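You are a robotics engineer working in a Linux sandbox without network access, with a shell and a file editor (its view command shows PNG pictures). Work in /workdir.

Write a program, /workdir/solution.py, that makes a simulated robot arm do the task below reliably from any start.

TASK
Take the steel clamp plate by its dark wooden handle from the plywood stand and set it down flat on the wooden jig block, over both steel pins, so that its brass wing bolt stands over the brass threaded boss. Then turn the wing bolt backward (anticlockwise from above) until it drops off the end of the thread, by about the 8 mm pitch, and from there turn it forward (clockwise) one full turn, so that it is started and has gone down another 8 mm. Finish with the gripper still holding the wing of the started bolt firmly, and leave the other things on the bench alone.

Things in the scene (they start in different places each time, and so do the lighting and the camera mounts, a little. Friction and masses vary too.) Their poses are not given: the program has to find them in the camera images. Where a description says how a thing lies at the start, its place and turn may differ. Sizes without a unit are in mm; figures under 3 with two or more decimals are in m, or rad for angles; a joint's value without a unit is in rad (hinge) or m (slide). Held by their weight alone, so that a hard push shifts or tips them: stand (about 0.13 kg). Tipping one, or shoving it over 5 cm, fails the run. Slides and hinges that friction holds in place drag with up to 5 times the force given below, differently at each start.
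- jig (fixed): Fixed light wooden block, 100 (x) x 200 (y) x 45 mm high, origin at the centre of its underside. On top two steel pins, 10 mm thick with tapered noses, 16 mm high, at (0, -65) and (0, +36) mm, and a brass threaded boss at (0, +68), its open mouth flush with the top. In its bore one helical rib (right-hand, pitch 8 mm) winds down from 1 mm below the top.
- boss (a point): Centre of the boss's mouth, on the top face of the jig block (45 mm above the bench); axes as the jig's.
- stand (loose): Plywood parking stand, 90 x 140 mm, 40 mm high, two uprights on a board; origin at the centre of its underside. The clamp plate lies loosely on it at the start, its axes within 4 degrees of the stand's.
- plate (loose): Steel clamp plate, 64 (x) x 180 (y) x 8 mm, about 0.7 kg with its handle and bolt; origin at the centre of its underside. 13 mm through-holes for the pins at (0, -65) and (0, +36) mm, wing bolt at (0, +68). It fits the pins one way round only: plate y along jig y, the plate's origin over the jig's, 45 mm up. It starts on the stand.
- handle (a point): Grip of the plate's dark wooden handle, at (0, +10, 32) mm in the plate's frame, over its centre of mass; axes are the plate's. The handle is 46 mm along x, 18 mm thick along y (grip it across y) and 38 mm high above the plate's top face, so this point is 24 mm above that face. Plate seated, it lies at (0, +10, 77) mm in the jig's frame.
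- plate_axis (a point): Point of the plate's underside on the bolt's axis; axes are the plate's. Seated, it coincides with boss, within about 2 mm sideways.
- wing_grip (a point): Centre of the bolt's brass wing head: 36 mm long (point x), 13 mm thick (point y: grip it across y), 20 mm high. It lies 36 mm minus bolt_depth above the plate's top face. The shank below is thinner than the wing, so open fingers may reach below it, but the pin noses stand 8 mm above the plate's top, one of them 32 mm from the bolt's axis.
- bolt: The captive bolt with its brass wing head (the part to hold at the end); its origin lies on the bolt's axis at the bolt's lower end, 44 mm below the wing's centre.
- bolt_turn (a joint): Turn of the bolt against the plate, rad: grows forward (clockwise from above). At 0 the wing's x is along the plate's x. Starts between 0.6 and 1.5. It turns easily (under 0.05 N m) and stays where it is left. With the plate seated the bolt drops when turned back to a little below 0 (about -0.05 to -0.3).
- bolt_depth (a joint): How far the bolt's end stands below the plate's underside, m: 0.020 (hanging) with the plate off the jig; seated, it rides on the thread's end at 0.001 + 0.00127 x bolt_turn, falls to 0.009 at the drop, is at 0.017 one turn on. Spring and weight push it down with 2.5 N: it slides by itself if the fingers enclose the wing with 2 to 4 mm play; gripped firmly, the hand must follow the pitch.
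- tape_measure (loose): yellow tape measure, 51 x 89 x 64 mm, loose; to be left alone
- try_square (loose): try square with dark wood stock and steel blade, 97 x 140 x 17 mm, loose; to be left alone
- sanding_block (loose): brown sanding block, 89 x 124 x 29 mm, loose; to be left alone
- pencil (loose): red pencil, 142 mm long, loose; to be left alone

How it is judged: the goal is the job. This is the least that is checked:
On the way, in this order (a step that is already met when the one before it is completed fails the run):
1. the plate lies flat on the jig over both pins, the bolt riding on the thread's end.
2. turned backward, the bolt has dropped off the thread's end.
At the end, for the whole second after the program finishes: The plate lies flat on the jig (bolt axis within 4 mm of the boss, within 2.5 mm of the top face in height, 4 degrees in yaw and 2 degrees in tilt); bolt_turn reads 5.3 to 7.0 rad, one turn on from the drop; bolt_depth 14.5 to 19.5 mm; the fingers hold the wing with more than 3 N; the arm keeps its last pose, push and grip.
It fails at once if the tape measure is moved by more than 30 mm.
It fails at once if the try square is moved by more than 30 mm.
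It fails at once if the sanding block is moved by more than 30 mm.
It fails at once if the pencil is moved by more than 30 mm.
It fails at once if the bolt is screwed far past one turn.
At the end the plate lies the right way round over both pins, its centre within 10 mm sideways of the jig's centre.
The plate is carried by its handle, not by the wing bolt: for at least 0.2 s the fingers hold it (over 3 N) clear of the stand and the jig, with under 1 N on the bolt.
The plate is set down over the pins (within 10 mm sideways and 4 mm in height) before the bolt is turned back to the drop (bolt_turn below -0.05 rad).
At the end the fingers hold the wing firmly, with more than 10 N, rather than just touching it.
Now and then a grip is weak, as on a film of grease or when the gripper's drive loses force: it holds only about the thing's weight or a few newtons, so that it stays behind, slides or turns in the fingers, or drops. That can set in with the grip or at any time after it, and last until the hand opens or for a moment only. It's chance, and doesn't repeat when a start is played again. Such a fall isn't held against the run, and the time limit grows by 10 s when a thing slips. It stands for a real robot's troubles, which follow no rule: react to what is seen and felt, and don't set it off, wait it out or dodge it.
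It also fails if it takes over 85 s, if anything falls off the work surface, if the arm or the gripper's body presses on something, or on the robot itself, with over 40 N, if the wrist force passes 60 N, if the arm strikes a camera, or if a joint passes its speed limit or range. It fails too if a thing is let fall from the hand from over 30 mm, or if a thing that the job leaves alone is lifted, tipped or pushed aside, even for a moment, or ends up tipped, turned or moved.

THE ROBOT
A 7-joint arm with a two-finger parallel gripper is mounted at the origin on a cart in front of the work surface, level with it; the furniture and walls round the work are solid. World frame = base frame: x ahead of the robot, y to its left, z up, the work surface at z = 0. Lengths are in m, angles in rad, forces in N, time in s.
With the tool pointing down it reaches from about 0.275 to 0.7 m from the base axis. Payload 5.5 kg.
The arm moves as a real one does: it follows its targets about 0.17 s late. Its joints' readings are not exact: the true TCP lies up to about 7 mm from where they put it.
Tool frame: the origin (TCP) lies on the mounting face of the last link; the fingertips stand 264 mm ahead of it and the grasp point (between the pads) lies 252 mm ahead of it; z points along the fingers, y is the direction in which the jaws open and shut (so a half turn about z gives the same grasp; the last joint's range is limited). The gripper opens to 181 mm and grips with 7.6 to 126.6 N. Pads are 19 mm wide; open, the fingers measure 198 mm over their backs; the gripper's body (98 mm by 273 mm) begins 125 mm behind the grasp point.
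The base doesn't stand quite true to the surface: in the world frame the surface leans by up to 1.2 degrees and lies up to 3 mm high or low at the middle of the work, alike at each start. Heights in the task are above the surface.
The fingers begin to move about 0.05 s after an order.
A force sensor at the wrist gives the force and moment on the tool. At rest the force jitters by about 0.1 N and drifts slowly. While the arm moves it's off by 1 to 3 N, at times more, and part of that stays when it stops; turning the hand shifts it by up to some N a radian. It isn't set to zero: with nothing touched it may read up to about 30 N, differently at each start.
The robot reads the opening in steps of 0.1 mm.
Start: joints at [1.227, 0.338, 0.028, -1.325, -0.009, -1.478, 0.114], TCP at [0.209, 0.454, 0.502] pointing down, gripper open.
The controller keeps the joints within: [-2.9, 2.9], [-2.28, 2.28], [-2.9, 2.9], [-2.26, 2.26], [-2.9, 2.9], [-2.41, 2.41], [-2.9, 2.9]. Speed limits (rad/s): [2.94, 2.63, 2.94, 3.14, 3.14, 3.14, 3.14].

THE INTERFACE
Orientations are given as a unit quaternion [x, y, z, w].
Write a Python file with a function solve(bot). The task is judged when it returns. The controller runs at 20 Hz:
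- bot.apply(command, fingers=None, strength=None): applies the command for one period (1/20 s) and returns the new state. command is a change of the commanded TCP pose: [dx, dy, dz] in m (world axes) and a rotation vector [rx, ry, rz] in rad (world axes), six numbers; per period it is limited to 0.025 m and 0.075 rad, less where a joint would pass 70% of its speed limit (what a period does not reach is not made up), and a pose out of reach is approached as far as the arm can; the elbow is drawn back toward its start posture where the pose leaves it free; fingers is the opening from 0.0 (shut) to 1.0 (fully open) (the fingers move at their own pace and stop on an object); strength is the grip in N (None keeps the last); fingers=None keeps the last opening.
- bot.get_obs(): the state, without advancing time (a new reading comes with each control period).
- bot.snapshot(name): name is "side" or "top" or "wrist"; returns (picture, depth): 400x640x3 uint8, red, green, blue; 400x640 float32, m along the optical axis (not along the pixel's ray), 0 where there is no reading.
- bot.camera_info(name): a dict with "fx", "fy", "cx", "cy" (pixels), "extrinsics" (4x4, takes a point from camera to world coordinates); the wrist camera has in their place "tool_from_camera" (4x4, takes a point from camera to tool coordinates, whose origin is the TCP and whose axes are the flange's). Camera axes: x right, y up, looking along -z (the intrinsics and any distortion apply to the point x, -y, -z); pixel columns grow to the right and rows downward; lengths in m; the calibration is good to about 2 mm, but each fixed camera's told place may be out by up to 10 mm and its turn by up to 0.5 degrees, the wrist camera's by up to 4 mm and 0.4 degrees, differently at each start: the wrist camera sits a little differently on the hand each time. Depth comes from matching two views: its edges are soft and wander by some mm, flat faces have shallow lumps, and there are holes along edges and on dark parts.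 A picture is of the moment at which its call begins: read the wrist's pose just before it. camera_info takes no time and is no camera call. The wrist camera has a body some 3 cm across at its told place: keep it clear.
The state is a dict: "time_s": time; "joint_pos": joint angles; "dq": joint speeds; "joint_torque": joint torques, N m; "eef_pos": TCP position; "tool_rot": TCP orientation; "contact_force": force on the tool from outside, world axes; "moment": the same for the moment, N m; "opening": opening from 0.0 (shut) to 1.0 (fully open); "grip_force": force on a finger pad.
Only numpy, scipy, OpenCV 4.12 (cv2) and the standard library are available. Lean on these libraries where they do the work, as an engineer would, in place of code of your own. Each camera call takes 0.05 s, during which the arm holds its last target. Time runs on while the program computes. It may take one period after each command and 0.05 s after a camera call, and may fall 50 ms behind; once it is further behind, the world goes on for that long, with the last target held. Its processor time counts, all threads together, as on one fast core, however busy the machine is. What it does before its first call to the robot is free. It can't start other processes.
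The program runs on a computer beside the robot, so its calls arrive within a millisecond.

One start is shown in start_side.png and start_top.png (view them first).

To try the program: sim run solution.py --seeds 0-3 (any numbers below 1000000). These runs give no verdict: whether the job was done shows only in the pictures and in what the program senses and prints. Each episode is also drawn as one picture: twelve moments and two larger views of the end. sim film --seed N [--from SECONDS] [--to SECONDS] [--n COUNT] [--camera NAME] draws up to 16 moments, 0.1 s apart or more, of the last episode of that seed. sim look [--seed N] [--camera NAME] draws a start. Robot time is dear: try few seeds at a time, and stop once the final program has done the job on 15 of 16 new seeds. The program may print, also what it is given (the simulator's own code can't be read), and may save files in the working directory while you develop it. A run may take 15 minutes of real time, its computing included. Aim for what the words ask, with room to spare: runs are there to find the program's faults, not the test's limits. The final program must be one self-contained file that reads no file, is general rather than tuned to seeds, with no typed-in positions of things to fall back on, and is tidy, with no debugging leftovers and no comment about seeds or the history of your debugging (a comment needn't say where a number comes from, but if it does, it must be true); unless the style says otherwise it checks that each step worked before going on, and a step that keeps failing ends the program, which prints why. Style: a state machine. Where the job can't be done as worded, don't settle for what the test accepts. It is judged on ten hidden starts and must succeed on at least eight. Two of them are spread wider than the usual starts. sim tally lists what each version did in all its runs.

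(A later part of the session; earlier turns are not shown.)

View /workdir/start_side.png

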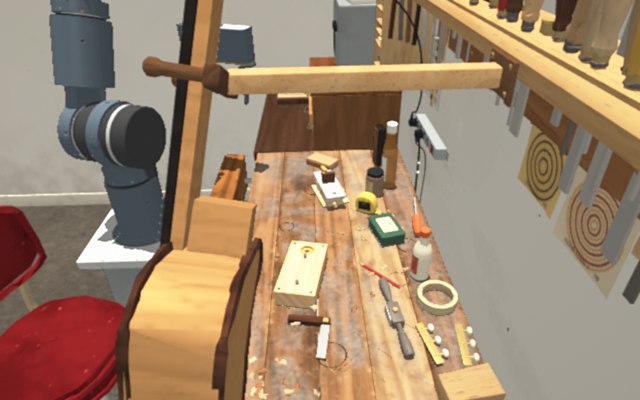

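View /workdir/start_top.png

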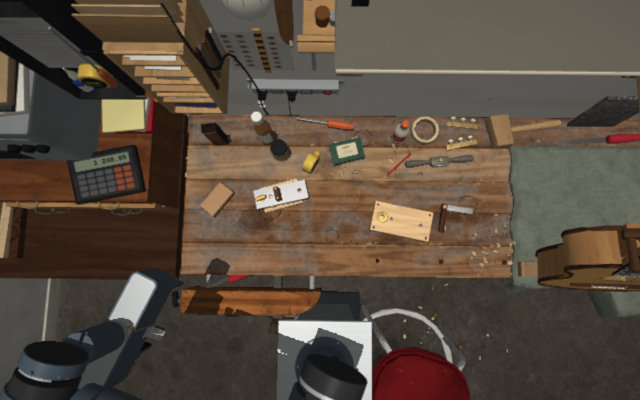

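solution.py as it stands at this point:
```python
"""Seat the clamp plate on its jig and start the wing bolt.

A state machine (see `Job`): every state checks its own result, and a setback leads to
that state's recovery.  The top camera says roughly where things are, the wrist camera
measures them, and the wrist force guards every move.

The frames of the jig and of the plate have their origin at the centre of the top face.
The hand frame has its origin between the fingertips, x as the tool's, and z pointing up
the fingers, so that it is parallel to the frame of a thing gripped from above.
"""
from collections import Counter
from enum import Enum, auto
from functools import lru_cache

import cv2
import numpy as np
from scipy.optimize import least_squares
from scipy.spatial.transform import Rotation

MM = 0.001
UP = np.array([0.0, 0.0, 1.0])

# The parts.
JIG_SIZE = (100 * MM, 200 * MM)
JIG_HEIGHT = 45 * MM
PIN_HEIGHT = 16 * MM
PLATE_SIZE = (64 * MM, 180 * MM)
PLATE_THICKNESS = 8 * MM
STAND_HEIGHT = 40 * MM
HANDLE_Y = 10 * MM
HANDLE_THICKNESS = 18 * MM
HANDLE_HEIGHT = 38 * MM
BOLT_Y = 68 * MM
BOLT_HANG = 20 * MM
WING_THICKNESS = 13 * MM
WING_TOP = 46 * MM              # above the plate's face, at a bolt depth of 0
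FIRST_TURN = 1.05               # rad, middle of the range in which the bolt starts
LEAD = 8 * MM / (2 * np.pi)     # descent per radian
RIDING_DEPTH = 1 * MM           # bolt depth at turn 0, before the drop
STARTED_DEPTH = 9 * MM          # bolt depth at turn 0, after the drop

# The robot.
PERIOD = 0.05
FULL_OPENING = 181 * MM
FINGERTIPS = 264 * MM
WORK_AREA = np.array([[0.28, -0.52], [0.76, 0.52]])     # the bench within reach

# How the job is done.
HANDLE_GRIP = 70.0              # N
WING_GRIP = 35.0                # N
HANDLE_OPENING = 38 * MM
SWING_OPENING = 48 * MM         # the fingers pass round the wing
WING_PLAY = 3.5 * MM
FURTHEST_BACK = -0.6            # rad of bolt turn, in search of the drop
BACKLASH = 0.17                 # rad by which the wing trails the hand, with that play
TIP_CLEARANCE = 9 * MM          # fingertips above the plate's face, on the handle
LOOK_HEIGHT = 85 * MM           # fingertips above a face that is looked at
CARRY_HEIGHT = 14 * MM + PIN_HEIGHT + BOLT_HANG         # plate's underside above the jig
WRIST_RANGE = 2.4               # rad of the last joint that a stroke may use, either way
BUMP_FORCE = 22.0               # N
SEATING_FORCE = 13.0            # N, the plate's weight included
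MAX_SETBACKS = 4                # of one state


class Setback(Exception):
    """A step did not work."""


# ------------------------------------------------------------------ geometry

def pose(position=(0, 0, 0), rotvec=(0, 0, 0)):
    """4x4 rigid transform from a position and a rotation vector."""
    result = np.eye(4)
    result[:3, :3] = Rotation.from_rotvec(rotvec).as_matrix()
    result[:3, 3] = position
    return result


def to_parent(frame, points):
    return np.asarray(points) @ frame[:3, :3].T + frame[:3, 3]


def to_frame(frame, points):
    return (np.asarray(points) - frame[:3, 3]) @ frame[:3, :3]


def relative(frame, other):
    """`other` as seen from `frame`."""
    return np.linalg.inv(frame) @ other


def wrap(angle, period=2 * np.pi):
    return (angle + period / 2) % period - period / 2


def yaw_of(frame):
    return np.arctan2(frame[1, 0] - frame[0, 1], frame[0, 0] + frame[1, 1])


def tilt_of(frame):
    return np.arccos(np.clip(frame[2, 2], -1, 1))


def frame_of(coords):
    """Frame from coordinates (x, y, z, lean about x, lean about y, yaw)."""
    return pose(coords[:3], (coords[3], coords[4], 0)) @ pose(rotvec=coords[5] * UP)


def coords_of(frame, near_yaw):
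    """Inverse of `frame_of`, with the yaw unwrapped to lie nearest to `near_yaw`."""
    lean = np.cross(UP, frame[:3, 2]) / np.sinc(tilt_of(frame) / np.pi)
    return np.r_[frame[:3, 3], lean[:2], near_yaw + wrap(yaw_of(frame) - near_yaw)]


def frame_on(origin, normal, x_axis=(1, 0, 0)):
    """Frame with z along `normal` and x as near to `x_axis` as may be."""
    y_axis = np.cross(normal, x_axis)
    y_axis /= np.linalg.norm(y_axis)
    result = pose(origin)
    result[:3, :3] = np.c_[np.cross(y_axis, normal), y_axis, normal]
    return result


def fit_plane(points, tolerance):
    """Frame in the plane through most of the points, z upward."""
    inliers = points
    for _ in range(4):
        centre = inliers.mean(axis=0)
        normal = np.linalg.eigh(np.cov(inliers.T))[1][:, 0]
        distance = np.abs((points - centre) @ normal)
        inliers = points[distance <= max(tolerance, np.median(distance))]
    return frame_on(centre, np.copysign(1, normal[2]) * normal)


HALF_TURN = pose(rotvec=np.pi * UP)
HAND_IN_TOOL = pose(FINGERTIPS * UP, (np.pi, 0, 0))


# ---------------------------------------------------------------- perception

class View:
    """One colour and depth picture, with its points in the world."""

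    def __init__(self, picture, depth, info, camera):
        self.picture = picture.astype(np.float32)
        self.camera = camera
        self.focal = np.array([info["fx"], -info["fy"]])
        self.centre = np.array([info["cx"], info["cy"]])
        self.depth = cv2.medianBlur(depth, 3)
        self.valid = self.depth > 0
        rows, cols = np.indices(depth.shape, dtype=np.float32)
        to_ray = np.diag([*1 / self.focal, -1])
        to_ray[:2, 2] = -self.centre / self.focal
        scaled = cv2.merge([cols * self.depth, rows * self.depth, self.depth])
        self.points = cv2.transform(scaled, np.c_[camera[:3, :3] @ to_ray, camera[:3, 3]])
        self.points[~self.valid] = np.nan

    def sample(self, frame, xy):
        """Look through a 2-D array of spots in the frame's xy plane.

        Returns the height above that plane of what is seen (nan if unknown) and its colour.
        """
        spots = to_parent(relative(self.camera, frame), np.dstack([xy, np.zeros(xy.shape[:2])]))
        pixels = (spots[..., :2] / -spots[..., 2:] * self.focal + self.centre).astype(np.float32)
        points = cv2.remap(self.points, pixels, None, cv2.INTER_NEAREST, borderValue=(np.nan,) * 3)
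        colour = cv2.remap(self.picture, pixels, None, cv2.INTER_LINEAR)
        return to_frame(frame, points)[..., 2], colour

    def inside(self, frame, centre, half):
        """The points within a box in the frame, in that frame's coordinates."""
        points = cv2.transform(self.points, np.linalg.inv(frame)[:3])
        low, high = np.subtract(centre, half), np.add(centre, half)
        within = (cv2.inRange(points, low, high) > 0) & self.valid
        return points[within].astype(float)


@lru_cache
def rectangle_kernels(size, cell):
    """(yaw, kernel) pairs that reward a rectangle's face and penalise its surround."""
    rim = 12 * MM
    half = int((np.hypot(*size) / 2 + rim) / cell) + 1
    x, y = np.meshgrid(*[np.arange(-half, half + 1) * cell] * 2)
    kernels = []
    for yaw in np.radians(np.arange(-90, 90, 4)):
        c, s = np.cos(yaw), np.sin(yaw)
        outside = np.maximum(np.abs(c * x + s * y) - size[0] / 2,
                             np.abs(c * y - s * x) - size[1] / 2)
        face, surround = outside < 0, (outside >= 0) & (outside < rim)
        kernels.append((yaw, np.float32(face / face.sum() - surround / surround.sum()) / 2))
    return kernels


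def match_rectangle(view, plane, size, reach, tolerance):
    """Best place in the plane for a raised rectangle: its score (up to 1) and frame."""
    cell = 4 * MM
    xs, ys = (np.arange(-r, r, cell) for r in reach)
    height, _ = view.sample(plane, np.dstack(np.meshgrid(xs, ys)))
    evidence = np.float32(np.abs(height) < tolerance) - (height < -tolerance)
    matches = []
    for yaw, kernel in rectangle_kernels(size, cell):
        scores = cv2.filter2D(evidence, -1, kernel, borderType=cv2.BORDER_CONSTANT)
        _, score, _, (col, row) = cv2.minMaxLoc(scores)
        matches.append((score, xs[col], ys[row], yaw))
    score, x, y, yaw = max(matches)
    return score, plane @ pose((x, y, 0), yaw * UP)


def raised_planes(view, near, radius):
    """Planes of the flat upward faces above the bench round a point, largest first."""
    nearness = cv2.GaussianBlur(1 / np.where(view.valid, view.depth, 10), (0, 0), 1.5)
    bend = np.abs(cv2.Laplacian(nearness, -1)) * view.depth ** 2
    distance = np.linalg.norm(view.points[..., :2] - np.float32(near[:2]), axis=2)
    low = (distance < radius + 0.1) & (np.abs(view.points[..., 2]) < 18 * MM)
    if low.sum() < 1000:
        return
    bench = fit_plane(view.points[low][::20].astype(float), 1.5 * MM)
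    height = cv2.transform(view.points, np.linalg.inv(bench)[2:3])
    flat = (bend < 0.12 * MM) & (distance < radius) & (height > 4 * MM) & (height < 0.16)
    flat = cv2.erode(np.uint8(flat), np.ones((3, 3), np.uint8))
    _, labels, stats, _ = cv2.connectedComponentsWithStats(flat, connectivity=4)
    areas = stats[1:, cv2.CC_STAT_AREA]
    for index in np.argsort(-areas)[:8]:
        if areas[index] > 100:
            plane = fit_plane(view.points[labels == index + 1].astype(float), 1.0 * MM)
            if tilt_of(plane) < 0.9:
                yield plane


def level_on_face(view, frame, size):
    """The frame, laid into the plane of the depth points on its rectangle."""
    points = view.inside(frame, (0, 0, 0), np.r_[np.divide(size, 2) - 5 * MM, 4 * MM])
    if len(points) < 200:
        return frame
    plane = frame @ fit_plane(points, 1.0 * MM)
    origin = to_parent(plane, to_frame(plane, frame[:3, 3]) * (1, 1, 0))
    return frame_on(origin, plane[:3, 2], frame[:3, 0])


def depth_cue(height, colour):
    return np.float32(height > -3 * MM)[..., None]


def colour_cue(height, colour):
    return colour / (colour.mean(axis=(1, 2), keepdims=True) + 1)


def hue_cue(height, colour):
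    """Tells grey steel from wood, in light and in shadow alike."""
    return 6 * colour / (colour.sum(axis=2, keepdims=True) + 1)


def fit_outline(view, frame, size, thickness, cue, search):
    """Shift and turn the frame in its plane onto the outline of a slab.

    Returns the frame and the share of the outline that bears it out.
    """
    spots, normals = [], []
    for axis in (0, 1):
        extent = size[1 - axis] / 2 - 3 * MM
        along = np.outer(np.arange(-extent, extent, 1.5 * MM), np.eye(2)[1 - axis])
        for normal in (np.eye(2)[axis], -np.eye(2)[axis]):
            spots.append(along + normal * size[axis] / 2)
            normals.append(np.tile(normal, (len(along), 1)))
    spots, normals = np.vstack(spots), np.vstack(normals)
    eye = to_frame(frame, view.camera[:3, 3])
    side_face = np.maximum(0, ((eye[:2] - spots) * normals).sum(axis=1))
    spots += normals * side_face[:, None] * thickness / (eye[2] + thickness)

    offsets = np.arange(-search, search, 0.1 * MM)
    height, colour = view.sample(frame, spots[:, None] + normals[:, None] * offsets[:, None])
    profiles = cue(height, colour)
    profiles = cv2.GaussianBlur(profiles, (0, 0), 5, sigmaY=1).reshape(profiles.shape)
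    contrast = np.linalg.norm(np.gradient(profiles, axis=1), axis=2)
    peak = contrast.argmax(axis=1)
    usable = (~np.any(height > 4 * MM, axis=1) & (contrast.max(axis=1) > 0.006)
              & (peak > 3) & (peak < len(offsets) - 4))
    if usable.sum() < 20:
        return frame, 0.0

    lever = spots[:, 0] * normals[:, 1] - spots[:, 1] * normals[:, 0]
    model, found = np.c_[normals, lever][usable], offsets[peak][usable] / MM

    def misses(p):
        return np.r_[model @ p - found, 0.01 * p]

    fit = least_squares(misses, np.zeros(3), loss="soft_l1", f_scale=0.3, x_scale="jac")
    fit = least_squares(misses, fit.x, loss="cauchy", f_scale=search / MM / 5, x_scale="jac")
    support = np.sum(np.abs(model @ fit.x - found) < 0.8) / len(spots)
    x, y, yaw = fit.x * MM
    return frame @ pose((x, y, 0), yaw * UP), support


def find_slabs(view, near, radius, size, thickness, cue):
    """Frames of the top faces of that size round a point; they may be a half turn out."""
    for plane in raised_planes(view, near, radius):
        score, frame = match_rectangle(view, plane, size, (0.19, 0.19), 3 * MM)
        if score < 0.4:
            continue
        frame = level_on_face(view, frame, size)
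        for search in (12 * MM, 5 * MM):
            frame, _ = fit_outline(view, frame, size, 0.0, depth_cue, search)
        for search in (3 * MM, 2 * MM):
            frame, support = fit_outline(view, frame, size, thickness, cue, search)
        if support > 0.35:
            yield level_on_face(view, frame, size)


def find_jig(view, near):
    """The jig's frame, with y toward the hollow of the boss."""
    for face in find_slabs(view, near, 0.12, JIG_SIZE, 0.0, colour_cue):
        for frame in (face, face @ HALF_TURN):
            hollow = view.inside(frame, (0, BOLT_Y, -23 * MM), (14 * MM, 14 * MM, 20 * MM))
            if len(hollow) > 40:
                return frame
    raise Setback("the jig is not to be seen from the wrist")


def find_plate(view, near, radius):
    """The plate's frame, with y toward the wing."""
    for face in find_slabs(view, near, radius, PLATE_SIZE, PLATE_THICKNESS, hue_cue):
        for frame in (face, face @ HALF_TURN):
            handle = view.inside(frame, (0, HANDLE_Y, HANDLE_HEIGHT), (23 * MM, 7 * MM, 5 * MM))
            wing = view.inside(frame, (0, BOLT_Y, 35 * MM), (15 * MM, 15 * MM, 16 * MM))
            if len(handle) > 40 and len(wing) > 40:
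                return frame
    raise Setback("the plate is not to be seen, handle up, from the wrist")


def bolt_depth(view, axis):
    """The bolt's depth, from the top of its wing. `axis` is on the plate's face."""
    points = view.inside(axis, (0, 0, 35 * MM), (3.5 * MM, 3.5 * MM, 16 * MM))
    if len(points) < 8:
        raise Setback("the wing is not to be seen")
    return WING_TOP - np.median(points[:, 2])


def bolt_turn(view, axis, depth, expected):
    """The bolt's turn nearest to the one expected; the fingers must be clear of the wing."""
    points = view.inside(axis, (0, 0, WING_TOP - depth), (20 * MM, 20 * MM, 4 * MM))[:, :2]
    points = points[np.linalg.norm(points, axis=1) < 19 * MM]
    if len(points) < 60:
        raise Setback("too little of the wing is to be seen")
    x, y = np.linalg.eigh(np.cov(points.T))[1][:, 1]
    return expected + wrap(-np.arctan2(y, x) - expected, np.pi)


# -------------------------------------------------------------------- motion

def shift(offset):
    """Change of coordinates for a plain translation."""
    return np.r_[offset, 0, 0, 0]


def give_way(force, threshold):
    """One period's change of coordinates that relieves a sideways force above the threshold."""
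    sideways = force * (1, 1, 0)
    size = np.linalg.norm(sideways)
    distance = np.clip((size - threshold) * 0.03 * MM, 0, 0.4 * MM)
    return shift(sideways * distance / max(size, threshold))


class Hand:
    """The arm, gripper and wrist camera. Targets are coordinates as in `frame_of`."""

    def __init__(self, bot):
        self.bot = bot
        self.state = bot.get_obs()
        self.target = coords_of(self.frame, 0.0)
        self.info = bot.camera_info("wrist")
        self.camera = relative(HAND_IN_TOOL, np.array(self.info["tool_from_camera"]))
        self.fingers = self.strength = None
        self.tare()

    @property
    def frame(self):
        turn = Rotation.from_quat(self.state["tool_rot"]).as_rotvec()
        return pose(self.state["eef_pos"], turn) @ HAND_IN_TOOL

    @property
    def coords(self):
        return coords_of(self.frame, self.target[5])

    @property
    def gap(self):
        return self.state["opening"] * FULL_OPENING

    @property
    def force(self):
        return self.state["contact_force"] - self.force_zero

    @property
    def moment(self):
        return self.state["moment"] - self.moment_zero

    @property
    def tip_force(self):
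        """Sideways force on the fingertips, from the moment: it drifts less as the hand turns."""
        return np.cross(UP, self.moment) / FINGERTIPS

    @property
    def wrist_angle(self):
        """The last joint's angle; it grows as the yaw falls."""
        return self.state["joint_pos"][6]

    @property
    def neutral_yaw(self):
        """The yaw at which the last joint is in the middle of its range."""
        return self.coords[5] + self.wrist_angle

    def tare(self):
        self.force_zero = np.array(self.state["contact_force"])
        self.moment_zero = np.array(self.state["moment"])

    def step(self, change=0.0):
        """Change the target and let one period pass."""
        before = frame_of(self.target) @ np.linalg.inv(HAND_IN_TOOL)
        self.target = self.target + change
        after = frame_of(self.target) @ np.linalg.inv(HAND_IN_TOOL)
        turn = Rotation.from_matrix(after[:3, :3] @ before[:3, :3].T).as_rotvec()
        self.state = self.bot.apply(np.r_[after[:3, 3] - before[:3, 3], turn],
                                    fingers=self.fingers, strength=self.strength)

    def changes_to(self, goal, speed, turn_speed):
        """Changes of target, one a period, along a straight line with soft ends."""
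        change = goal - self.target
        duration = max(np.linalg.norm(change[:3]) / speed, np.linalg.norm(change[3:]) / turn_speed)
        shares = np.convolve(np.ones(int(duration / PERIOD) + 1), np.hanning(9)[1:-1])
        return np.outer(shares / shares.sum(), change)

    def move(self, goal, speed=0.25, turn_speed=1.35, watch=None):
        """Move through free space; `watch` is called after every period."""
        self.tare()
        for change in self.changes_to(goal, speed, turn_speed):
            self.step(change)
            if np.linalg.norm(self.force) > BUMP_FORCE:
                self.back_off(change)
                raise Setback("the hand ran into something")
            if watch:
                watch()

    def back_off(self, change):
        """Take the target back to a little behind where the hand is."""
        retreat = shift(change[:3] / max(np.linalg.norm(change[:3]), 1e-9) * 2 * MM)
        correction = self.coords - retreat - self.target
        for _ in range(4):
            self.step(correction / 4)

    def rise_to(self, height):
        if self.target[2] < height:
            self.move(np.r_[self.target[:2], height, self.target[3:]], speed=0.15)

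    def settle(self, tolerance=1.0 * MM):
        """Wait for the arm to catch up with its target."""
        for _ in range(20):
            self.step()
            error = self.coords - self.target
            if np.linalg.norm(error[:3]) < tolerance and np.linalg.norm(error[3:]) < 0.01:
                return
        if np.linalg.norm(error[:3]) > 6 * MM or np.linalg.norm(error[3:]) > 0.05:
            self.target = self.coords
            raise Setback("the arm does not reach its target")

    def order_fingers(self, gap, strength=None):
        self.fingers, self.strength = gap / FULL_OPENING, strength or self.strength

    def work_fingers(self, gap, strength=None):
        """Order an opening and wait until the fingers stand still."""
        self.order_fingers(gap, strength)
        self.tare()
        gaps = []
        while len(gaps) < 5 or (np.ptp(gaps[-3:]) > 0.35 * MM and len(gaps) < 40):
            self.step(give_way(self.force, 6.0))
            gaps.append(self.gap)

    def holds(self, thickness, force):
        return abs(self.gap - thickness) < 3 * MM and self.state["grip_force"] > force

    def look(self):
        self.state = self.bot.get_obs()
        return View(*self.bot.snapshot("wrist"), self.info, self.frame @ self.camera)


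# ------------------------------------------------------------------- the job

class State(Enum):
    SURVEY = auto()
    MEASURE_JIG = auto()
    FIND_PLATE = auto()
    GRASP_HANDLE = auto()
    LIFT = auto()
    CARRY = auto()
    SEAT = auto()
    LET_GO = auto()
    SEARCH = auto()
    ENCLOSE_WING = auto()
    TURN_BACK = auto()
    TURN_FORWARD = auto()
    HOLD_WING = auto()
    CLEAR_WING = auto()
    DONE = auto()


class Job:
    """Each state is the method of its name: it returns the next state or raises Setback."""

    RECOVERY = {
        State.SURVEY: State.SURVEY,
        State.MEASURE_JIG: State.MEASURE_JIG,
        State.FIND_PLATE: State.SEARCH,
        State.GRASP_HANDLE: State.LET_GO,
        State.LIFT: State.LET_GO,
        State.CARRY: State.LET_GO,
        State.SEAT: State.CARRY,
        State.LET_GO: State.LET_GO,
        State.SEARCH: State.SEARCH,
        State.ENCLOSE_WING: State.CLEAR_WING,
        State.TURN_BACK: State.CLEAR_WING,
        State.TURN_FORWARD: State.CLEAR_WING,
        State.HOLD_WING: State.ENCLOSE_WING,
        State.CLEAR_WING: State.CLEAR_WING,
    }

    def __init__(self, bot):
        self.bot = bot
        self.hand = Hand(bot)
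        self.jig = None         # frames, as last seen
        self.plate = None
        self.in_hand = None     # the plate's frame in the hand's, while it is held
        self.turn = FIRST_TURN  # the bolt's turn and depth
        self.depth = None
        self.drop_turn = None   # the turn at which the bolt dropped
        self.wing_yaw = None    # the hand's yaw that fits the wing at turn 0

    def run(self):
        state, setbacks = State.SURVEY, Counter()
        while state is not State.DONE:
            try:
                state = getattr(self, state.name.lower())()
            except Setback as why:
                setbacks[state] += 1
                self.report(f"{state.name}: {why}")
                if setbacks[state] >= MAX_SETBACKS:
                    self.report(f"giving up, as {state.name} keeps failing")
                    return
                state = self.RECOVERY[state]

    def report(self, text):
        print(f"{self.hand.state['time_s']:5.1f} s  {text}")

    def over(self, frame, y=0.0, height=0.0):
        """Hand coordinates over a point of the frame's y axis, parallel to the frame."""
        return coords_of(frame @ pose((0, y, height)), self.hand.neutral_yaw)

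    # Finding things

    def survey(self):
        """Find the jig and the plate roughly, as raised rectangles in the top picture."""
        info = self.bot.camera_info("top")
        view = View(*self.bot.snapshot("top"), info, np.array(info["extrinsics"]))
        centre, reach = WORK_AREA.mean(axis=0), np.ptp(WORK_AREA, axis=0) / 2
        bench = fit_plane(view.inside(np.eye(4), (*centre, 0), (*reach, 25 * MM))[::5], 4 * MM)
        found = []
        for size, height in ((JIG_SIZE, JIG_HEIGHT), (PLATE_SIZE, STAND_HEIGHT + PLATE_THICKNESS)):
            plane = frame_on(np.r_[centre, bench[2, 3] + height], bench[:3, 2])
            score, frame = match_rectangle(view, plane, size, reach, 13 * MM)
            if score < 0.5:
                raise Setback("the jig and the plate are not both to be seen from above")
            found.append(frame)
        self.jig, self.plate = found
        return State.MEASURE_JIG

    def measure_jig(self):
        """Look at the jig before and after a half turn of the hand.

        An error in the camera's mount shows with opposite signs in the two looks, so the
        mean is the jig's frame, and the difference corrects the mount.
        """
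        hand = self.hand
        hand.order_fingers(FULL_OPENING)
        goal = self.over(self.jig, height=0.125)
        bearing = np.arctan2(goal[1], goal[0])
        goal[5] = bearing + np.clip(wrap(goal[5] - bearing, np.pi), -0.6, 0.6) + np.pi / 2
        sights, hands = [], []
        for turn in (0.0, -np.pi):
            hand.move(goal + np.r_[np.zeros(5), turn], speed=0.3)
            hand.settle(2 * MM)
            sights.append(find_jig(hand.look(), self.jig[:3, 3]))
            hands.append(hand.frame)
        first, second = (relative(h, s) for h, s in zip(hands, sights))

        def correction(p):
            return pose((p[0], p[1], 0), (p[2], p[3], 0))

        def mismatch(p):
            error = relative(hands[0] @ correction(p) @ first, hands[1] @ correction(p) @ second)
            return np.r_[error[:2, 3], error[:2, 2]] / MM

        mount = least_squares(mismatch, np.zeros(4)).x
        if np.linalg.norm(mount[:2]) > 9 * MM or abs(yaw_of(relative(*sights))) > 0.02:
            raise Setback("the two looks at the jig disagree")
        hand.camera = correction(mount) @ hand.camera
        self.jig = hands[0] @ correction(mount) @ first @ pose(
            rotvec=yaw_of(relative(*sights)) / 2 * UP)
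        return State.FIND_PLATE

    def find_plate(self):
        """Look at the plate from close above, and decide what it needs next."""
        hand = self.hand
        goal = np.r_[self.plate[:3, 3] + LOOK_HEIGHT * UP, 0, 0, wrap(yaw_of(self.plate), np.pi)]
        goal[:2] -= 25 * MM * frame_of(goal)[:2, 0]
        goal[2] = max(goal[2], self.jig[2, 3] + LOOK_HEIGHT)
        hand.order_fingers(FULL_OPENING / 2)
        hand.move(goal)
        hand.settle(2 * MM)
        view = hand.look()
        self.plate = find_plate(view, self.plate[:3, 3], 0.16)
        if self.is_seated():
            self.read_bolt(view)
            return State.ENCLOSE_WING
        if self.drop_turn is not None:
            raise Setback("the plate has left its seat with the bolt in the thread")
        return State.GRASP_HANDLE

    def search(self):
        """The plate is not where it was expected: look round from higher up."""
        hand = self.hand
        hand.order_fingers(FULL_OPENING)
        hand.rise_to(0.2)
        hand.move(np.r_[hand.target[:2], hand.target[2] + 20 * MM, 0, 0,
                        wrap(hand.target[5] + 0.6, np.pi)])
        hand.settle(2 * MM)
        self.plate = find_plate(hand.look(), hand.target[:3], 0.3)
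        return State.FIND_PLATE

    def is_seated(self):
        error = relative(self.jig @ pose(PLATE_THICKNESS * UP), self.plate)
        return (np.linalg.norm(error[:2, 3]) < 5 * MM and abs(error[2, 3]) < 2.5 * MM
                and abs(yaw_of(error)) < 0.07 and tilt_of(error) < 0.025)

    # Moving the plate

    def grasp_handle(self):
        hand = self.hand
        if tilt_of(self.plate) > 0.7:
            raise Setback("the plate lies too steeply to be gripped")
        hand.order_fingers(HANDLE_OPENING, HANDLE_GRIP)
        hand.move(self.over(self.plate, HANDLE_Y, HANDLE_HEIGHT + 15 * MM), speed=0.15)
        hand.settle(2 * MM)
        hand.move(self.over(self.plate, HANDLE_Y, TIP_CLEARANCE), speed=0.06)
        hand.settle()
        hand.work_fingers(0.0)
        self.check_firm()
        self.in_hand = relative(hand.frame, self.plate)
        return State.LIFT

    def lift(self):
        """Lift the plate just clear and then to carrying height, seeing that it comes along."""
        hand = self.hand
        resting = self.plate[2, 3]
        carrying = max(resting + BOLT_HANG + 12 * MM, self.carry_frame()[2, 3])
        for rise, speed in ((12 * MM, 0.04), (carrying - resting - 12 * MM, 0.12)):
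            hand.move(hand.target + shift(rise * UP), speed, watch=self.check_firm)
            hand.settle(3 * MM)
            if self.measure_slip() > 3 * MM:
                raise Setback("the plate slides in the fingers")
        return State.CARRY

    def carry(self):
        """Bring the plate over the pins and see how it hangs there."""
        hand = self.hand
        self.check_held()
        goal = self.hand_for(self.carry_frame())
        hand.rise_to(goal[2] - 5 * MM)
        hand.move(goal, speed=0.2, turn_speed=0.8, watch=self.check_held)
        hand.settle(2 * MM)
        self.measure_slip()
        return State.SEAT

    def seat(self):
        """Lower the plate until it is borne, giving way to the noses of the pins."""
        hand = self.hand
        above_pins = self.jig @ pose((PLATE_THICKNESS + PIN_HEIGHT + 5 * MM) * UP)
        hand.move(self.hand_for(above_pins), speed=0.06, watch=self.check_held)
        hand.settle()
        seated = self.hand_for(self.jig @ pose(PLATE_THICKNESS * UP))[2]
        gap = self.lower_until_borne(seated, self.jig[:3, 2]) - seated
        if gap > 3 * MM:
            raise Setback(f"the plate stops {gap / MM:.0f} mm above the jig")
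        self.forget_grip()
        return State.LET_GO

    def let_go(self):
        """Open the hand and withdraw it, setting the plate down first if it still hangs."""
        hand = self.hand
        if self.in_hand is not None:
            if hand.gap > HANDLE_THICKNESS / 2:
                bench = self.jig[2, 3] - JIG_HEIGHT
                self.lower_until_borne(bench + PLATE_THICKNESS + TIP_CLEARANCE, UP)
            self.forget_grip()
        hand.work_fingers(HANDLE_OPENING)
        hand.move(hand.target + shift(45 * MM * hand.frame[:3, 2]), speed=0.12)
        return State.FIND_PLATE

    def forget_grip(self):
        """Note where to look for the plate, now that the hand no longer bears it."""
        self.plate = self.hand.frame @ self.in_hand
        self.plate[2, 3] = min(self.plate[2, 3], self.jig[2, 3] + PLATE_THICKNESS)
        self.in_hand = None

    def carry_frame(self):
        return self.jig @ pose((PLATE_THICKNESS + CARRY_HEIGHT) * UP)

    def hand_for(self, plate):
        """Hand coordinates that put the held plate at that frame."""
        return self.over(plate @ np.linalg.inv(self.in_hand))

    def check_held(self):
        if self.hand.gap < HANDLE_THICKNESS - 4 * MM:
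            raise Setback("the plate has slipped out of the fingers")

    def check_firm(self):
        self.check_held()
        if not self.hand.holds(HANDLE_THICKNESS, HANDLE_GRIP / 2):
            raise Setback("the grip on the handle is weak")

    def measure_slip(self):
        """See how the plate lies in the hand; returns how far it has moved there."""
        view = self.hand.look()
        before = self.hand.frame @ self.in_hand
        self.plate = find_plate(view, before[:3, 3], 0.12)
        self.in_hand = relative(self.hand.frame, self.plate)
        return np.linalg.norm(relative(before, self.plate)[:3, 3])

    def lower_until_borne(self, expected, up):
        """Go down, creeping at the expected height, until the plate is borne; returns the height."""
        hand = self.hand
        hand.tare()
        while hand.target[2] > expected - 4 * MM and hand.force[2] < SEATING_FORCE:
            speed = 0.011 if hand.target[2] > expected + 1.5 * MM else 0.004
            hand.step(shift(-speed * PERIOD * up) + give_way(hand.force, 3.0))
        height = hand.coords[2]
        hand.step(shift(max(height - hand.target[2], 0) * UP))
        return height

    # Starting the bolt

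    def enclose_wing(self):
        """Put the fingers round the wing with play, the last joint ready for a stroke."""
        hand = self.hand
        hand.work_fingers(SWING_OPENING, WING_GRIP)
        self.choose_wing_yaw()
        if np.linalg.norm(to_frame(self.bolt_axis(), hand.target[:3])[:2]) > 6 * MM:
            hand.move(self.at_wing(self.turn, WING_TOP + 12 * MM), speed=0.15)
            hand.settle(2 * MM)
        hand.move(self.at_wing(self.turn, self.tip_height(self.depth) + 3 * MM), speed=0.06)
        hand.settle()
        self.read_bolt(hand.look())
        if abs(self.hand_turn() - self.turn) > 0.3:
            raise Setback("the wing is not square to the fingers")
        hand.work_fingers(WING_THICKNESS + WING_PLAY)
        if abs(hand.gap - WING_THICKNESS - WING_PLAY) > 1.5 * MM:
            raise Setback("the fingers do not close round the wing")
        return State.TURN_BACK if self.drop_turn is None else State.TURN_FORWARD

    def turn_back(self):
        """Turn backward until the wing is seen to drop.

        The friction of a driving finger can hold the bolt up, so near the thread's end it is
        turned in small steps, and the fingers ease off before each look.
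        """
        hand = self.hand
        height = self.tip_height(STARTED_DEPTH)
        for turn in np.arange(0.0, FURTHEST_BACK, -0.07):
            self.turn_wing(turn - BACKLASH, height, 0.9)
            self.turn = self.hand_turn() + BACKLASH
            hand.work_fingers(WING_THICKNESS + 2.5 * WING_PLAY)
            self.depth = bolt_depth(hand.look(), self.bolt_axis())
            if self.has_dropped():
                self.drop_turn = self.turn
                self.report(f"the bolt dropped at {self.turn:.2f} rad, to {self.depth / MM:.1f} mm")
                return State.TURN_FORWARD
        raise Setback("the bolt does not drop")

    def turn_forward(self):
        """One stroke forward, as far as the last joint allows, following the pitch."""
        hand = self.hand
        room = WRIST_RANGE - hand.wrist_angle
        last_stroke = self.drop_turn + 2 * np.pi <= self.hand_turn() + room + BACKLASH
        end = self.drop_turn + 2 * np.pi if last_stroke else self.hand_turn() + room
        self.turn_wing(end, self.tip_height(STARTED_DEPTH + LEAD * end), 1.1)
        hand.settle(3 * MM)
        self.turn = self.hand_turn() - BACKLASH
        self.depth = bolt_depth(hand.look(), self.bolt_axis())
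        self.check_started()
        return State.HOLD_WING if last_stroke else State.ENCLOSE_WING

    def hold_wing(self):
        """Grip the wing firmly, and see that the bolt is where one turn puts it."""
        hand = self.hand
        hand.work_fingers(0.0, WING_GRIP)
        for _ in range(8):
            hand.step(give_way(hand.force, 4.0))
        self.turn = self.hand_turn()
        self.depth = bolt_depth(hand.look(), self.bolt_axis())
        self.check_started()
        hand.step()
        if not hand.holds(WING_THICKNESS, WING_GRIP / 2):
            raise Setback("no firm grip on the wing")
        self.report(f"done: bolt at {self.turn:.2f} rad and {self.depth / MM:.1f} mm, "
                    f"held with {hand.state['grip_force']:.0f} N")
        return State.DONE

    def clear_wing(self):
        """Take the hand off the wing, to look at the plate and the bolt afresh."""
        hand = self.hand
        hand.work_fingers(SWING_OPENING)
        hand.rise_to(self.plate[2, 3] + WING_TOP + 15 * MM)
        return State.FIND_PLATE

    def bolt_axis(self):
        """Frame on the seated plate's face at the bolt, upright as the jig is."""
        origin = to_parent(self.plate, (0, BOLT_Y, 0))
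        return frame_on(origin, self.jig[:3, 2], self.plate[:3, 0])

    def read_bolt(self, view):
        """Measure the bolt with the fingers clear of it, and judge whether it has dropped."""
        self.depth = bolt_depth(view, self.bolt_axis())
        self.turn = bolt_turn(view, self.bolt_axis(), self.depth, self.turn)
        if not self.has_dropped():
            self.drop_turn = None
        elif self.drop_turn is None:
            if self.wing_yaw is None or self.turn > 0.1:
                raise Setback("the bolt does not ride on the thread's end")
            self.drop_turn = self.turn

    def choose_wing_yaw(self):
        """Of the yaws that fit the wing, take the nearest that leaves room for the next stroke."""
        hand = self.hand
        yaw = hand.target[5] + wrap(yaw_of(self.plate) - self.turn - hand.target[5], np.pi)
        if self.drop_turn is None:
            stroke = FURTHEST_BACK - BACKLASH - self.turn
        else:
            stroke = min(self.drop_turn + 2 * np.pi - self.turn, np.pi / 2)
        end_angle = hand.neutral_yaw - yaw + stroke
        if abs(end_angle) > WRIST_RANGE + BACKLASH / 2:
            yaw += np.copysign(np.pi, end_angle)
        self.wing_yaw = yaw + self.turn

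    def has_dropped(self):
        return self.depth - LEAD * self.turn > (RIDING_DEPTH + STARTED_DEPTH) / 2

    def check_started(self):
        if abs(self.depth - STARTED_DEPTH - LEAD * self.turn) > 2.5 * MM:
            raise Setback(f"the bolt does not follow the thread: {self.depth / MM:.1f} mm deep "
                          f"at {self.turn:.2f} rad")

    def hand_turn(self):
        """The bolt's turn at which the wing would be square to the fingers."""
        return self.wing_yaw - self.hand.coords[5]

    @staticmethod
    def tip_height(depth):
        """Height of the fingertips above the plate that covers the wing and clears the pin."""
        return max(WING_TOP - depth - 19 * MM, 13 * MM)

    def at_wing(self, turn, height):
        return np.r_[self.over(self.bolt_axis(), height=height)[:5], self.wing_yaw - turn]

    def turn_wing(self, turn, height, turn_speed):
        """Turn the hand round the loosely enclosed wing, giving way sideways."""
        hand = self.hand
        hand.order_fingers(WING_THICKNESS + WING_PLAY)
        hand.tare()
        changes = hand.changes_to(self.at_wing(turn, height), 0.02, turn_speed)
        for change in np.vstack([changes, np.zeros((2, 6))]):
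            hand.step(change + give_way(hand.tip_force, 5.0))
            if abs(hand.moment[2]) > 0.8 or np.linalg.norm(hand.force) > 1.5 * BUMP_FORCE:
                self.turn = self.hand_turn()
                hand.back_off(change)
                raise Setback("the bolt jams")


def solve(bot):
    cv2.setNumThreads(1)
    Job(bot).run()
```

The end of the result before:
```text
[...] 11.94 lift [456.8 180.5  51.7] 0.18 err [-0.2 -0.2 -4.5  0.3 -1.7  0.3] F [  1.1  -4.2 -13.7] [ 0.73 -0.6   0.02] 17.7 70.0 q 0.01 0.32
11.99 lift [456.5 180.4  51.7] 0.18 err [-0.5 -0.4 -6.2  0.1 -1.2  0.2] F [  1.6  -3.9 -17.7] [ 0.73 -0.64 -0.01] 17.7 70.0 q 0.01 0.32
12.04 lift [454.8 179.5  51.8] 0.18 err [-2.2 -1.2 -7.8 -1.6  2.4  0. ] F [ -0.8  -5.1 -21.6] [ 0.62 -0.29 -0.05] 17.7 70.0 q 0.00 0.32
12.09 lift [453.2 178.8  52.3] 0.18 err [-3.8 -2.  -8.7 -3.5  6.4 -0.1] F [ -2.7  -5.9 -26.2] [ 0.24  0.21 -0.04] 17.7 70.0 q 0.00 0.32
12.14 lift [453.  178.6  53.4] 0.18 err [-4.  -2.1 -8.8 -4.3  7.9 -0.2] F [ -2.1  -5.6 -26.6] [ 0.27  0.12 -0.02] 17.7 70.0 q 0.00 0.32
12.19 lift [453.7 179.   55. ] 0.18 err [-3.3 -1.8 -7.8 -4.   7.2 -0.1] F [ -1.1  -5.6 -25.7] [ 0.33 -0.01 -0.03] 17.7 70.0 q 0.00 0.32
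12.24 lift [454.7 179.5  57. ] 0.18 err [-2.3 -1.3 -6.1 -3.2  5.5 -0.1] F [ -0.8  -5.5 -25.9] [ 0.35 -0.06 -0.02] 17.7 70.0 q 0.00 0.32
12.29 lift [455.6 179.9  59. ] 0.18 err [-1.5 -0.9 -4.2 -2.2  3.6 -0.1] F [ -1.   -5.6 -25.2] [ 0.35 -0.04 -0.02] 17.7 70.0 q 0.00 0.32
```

```bash
cd /workdir; rm d/r*; python3 - <<'E'
s=open('solution.py').read()
def rep(a,b):
    global s
    assert s.count(a)==1,(s.count(a),a)
    s=s.replace(a,b)
rep('''if abs(hand.moment[2]) > 0.8 or np.linalg.norm(hand.force) > 1.5 * BUMP_FORCE:''','''if max(hand.state["grip_force"], np.linalg.norm(hand.force)) > BUMP_FORCE:''')
rep('''    @property
    def moment(self):
        return self.state["moment"] - self.moment_zero

''','')
rep("np.cross(UP, self.moment) / FINGERTIPS",'np.cross(UP, self.state["moment"] - self.moment_zero) / FINGERTIPS')
rep('''relieves a sideways force above the threshold."""
    sideways = force * (1, 1, 0)
    size = np.linalg.norm(sideways)
''','''relieves a force above the threshold."""
    size = np.linalg.norm(force)
''')
rep("shift(sideways * distance","shift(force * distance")
rep("give_way(hand.force, 3.0)","give_way(hand.force * LEVEL, 3.0)")
rep('''UP = np.array([0.0, 0.0, 1.0])
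''','''UP = np.array([0.0, 0.0, 1.0])
LEVEL = np.array([1.0, 1.0, 0.0])
''')
rep("frame[:3, 3]) * (1, 1, 0))","frame[:3, 3]) * LEVEL)")
rep("WING_GRIP = 35.0","WING_GRIP = 30.0")
rep('''        hand.work_fingers(0.0, WING_GRIP)
        for _ in range(8):
            hand.step(give_way(hand.force, 4.0))
''','''        hand.settle()
        hand.step(shift(hand.coords[:3] - hand.target[:3]))     # no error left to push with
        hand.work_fingers(0.0, WING_GRIP)
        for _ in range(16):
            hand.step(give_way(hand.force - 3.0 * UP, 3.0))     # lean lightly on the thread
''')
rep('''        self.check_started()
        hand.step()
        if not hand.holds(WING_THICKNESS, WING_GRIP / 2):''','''        self.check_started()
        hand.step()
        if not hand.holds(WING_THICKNESS, 0.6 * WING_GRIP):''')
open('solution.py','w').write(s)
h=open('harness.txt').read()
h=h.replace("""    fn='d/r""","""    if job.depth is not None:
        r.state='after'; f0=job.hand.force_zero
        for _ in range(24): job.hand.step()
        print('    after 1.2 s: F',job.hand.force,'depth',round(bolt_depth(job.hand.look(),job.bolt_axis())*1e3,1),'g',job.hand.state['grip_force'])
    fn='d/r""")
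open('harness.txt','w').write(h)
E
cat > mk.sh <<'E'
# usage: mk.sh out state fraction/delay periods
cat solution.py harness.txt > $1
cat >> $1 <<EOF
def FAULT(s,f,g):
    h=s.job.hand
    if 'n' not in s.mem and s.state=='$2' and ($3): s.mem['n']=0; print('   INJECT at',h.state['time_s'],h.coords[:3])
    if 'n' in s.mem and s.mem['n']<$4:
        s.mem['n']+=1; return $5
    return f,g
EOF
E
bash mk.sh fa.py carry "h.coords[1] < s.job.plate[1,3]*0.5+s.job.jig[1,3]*0.5" 5 "0.125,g"
bash mk.sh fb.py carry "h.coords[1] < s.job.plate[1,3]*0.2+s.job.jig[1,3]*0.8" 5 "0.125,g"
bash mk.sh fc.py carry "h.coords[1] < s.job.plate[1,3]*0.8+s.job.jig[1,3]*0.2" 5 "0.125,g"
sim run fa.py --seeds 6 & sim run fb.py --seeds 7 & sim run fc.py --seeds 8; wait
```

```text
seed 8: stopped at 13.09 s: the force at the wrist passed 60 N (13.09 s, 1.43 s of it while the program computed)
  peaks (forces smoothed over 0.04 s; joint_speed as a share of its limit): {'wrist_N': 66.29, 'joint_speed': 0.41}
  printed:
       [  0.0] survey dF [0 0 0] gap 181.0 g 0 q7 0.11 
       [  6.8] measure_jig dF [4. 7. 1.] gap 181.0 g 0 q7 1.36 jig [ 531.7 -139.2   41.3   -0.5    1.2   -7.3] mount [-0.1 -1.4  0.   0.1 -0.1  0. ]
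       [  9.5] find_plate dF [5. 3. 2.] gap 90.5 g 0 q7 0.51 plate [414.1 281.1  43.2  -0.7   1.   15.3] rel [-170.1  401.9    3.    -0.2   -0.2   22.6]
       [ 12.1] grasp_handle dF [ 2.  2. 13.] gap 17.7 g 70 q7 0.47 inhand [-0.1 -9.9 -9.5 -0.   0.1 -0. ]
       [ 12.7] lift dF [ 3.  4. 22.] gap 17.7 g 70 q7 0.46 inhand [-0.1 -9.9 -9.5 -0.   0.1 -0. ]
     12.7 s  LIFT: the hand ran into something
       [ 13.1] let_go dF [ 10.   7. 102.] gap 17.7 g 70 q7 0.46 inhand [-0.1 -9.9 -9.5 -0.   0.1 -0. ]
seed 8 drawn, picture: /workdir/pics/film_10_8.png
1 run
seed 7: ran (58.63 s, 2.83 s of it while the program computed)
  peaks (forces smoothed over 0.04 s; joint_speed as a share of its limit): {'wrist_N': 15.4, 'joint_speed': 0.43}
  printed:
       [  0.0] survey dF [0 0 0] gap 181.0 g 0 q7 0.11 
       [  6.3] measure_jig dF [3. 3. 2.] gap 181.0 g 0 q7 1.60 jig [572.3 -58.2  41.8  -0.5   1.1 -10.5] mount [-0.6 -1.3 -0.   0.  -0.3  0. ]
       [  8.4] find_plate dF [3. 2. 1.] gap 90.5 g 0 q7 0.68 plate [441.9 170.7  45.4  -0.7   1.1 -11.1] rel [-170.1  201.1    3.2   -0.2   -0.1   -0.6]
       [ 10.9] grasp_handle dF [1. 2. 6.] gap 17.7 g 70 q7 0.68 inhand [ -0.4 -10.1  -9.7  -0.    0.1  -0. ]
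       [ 12.6] lift dF [ 2.  3. 15.] gap 17.7 g 70 q7 0.68 inhand [-0.9 -9.7 -9.6 -0.   0.1 -0. ]
       INJECT at 14.2083 [ 0.56 -0.01  0.11]
       [ 14.5] carry dF [1. 2. 7.] gap 22.6 g 0 q7 0.21 inhand [ 16.7 -19.  -68.9  -0.    0.5   0.5]
       [ 14.9] seat dF [0. 1. 0.] gap 0.4 g 0 q7 0.21 inhand [ 16.7 -19.  -68.9  -0.    0.5   0.5]
     14.9 s  SEAT: the plate has slipped out of the fingers
       [ 14.9] carry dF [0 0 0] gap 0.4 g 0 q7 0.21 inhand [ 16.7 -19.  -68.9  -0.    0.5   0.5]
     14.9 s  CARRY: the plate has slipped out of the fingers
       [ 16.1] let_go dF [1. 1. 2.] gap 38.0 g 0 q7 0.22 
       [ 16.9] find_plate dF [2. 1. 2.] gap 90.5 g 0 q7 0.17 plate [560.6 -53.8  58.9  -6.8 -14.1 -22.4] rel [-12.5   2.   17.   -3.4 -16.1 -12. ]
       [ 19.9] grasp_handle dF [2. 1. 1.] gap 17.7 g 70 q7 0.59 inhand [-0.5 -9.9 -9.5 -0.   0.1  0. ]
       [ 21.8] lift dF [14.  2. 12.] gap 17.7 g 70 q7 0.58 inhand [-1.2 -9.9 -9.4 -0.1 -0.1  0.2]
       [ 23.0] carry dF [2. 1. 2.] gap 17.7 g 70 q7 0.23 inhand [-0.9 -9.7 -9.5 -0.1 -0.3  0.1]
       [ 26.8] seat dF [ 2.  2. 15.] gap 17.7 g 70 q7 0.23 
       [ 27.9] let_go dF [ 3.  2. 10.] gap 38.0 g 0 q7 0.23 
       [ 29.0] find_plate dF [2. 2. 1.] gap 90.5 g 0 q7 0.20 plate [572.9 -58.8  49.8  -0.5   1.2 -10.4] rel [ 0.6 -0.6  8.   0.   0.1  0.1] turn 0.82 depth 2.7
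       [ 32.7] enclose_wing dF [1. 1. 1.] gap 16.5 g 0 q7 1.12  turn 0.87 depth 2.3
     38.8 s  the bolt dropped at -0.34 rad, to 8.7 mm
       [ 38.8] turn_back dF [2. 4. 9.] gap 21.7 g 0 q7 -0.16  turn -0.34 depth 8.7
       [ 41.7] turn_forward dF [5. 3. 2.] gap 16.5 g 2 q7 2.21  turn 1.87 depth 11.5
       [ 45.8] enclose_wing dF [5. 2. 4.] gap 16.5 g 0 q7 -0.82  turn 1.83 depth 11.1
       [ 49.2] turn_forward dF [4. 2. 6.] gap 16.5 g 3 q7 2.12  turn 4.91 depth 15.9
       [ 53.2] enclose_wing dF [5. 2. 6.] gap 16.5 g 0 q7 -0.92  turn 4.87 depth 15.2
       [ 54.7] turn_forward dF [2. 1. 6.] gap 16.5 g 2 q7 -0.03  turn 5.76 depth 16.6
     56.0 s  done: bolt at 5.95 rad and 16.9 mm, held with 29 N
       [ 56.0] hold_wing dF [2. 3. 6.] gap 13.1 g 29 q7 -0.02  turn 5.95 depth 16.9
        after 1.2 s: F [-0.36 -1.07  3.49] depth 16.9 g 28.97896260023117
        d/r56403.pkl
seed 7 drawn, picture: /workdir/pics/film_11_7.png
1 run
seed 6: ran (70.85 s, 3.1 s of it while the program computed)
  peaks (forces smoothed over 0.04 s; joint_speed as a share of its limit): {'wrist_N': 20.53, 'joint_speed': 0.43}
  printed:
       [  0.0] survey dF [0 0 0] gap 181.0 g 0 q7 0.11 
       [  6.8] measure_jig dF [2. 5. 1.] gap 181.0 g 0 q7 1.31 jig [ 469.  -100.5   46.7   -0.5    1.1   -4.7] mount [-0.8  0.7 -0.  -0.2 -0.1  0. ]
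       [  9.2] find_plate dF [3. 4. 1.] gap 90.5 g 0 q7 0.74 plate [576.3 297.5  44.4  -0.6   0.9  -5. ] rel [ 74.5 405.4   3.5  -0.1  -0.3  -0.4]
       [ 11.8] grasp_handle dF [1. 1. 2.] gap 17.7 g 70 q7 0.73 inhand [ -0.5 -10.1  -9.6  -0.    0.1   0. ]
       [ 12.5] lift dF [2. 1. 6.] gap 17.6 g 70 q7 0.73 inhand [  0.4 -10.1 -19.1  -0.    0.1   0.2]
     12.5 s  LIFT: the plate slides in the fingers
       [ 14.6] let_go dF [ 2.  3. 14.] gap 38.0 g 0 q7 0.73 
       [ 15.7] find_plate dF [2. 1. 3.] gap 90.5 g 0 q7 0.72 plate [580.  298.9  44.3  -0.6   1.1  -5. ] rel [ 78.1 407.1   3.5  -0.1   0.   -0.3]
       [ 18.2] grasp_handle dF [2. 2. 2.] gap 17.7 g 70 q7 0.73 inhand [ -0.5 -10.1  -9.6  -0.    0.1   0. ]
       [ 20.0] lift dF [2. 3. 9.] gap 17.7 g 70 q7 0.73 inhand [-0.6 -9.9 -9.7 -0.   0.1 -0. ]
       INJECT at 21.6667 [0.52 0.09 0.12]
       [ 22.1] carry dF [1. 2. 7.] gap 9.1 g 0 q7 0.22 inhand [-0.6 -9.9 -9.7 -0.   0.1 -0. ]
     22.1 s  CARRY: the plate has slipped out of the fingers
       [ 28.9] let_go dF [ 4. 11. 19.] gap 38.0 g 0 q7 0.16 
       [ 30.0] find_plate dF [2. 1. 2.] gap 90.5 g 0 q7 0.13 plate [512.4  39.5  37.8 -20.1   2.8  -7.2] rel [ 32.  143.1  -6.8 -19.7   0.1  -2.7]
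       [ 33.4] grasp_handle dF [1. 2. 2.] gap 17.7 g 70 q7 0.71 inhand [-0.8 -9.6 -9.6  0.   0.1  0. ]
       [ 35.1] lift dF [3. 3. 9.] gap 17.7 g 70 q7 0.67 inhand [-0.2 -9.9 -9.4 -0.   0.1 -0.1]
       [ 36.7] carry dF [2. 3. 2.] gap 17.7 g 70 q7 -0.01 inhand [-0.3 -9.9 -9.4 -0.1  0.1  0. ]
       [ 40.3] seat dF [ 2.  2. 19.] gap 17.7 g 70 q7 -0.01 
       [ 41.4] let_go dF [ 3.  2. 14.] gap 38.0 g 0 q7 -0.01 
       [ 42.4] find_plate dF [2. 1. 2.] gap 90.5 g 0 q7 -0.04 plate [ 469.9 -100.8   54.6   -0.5    1.1   -4.6] rel [ 0.7 -0.3  7.9  0.1 -0.1  0.1] turn 0.63 depth 2.2
       [ 46.1] enclose_wing dF [2. 2. 1.] gap 16.5 g 0 q7 0.73  turn 0.63 depth 2.0
     51.1 s  the bolt dropped at -0.27 rad, to 8.9 mm
       [ 51.1] turn_back dF [2. 3. 6.] gap 21.7 g 0 q7 -0.31  turn -0.27 depth 8.9
       [ 54.2] turn_forward dF [6. 5. 2.] gap 16.5 g 1 q7 2.18  turn 2.08 depth 11.8
       [ 58.2] enclose_wing dF [7. 5. 2.] gap 16.5 g 0 q7 -0.84  turn 2.11 depth 11.6
       [ 61.6] turn_forward dF [3. 5. 4.] gap 16.5 g 1 q7 2.11  turn 5.15 depth 16.2
       [ 65.6] enclose_wing dF [5. 5. 4.] gap 16.5 g 0 q7 -0.91  turn 5.12 depth 16.0
       [ 66.9] turn_forward dF [2. 2. 4.] gap 16.5 g 2 q7 -0.16  turn 5.83 depth 17.0
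     68.2 s  done: bolt at 6.02 rad and 17.2 mm, held with 29 N
       [ 68.2] hold_wing dF [2. 1. 6.] gap 12.9 g 29 q7 -0.15  turn 6.02 depth 17.2
        after 1.2 s: F [-1.73  0.16  5.34] depth 17.0 g 29.12375271320343
        d/r26867.pkl
seed 6 drawn, picture: /workdir/pics/film_12_6.png
1 run
```

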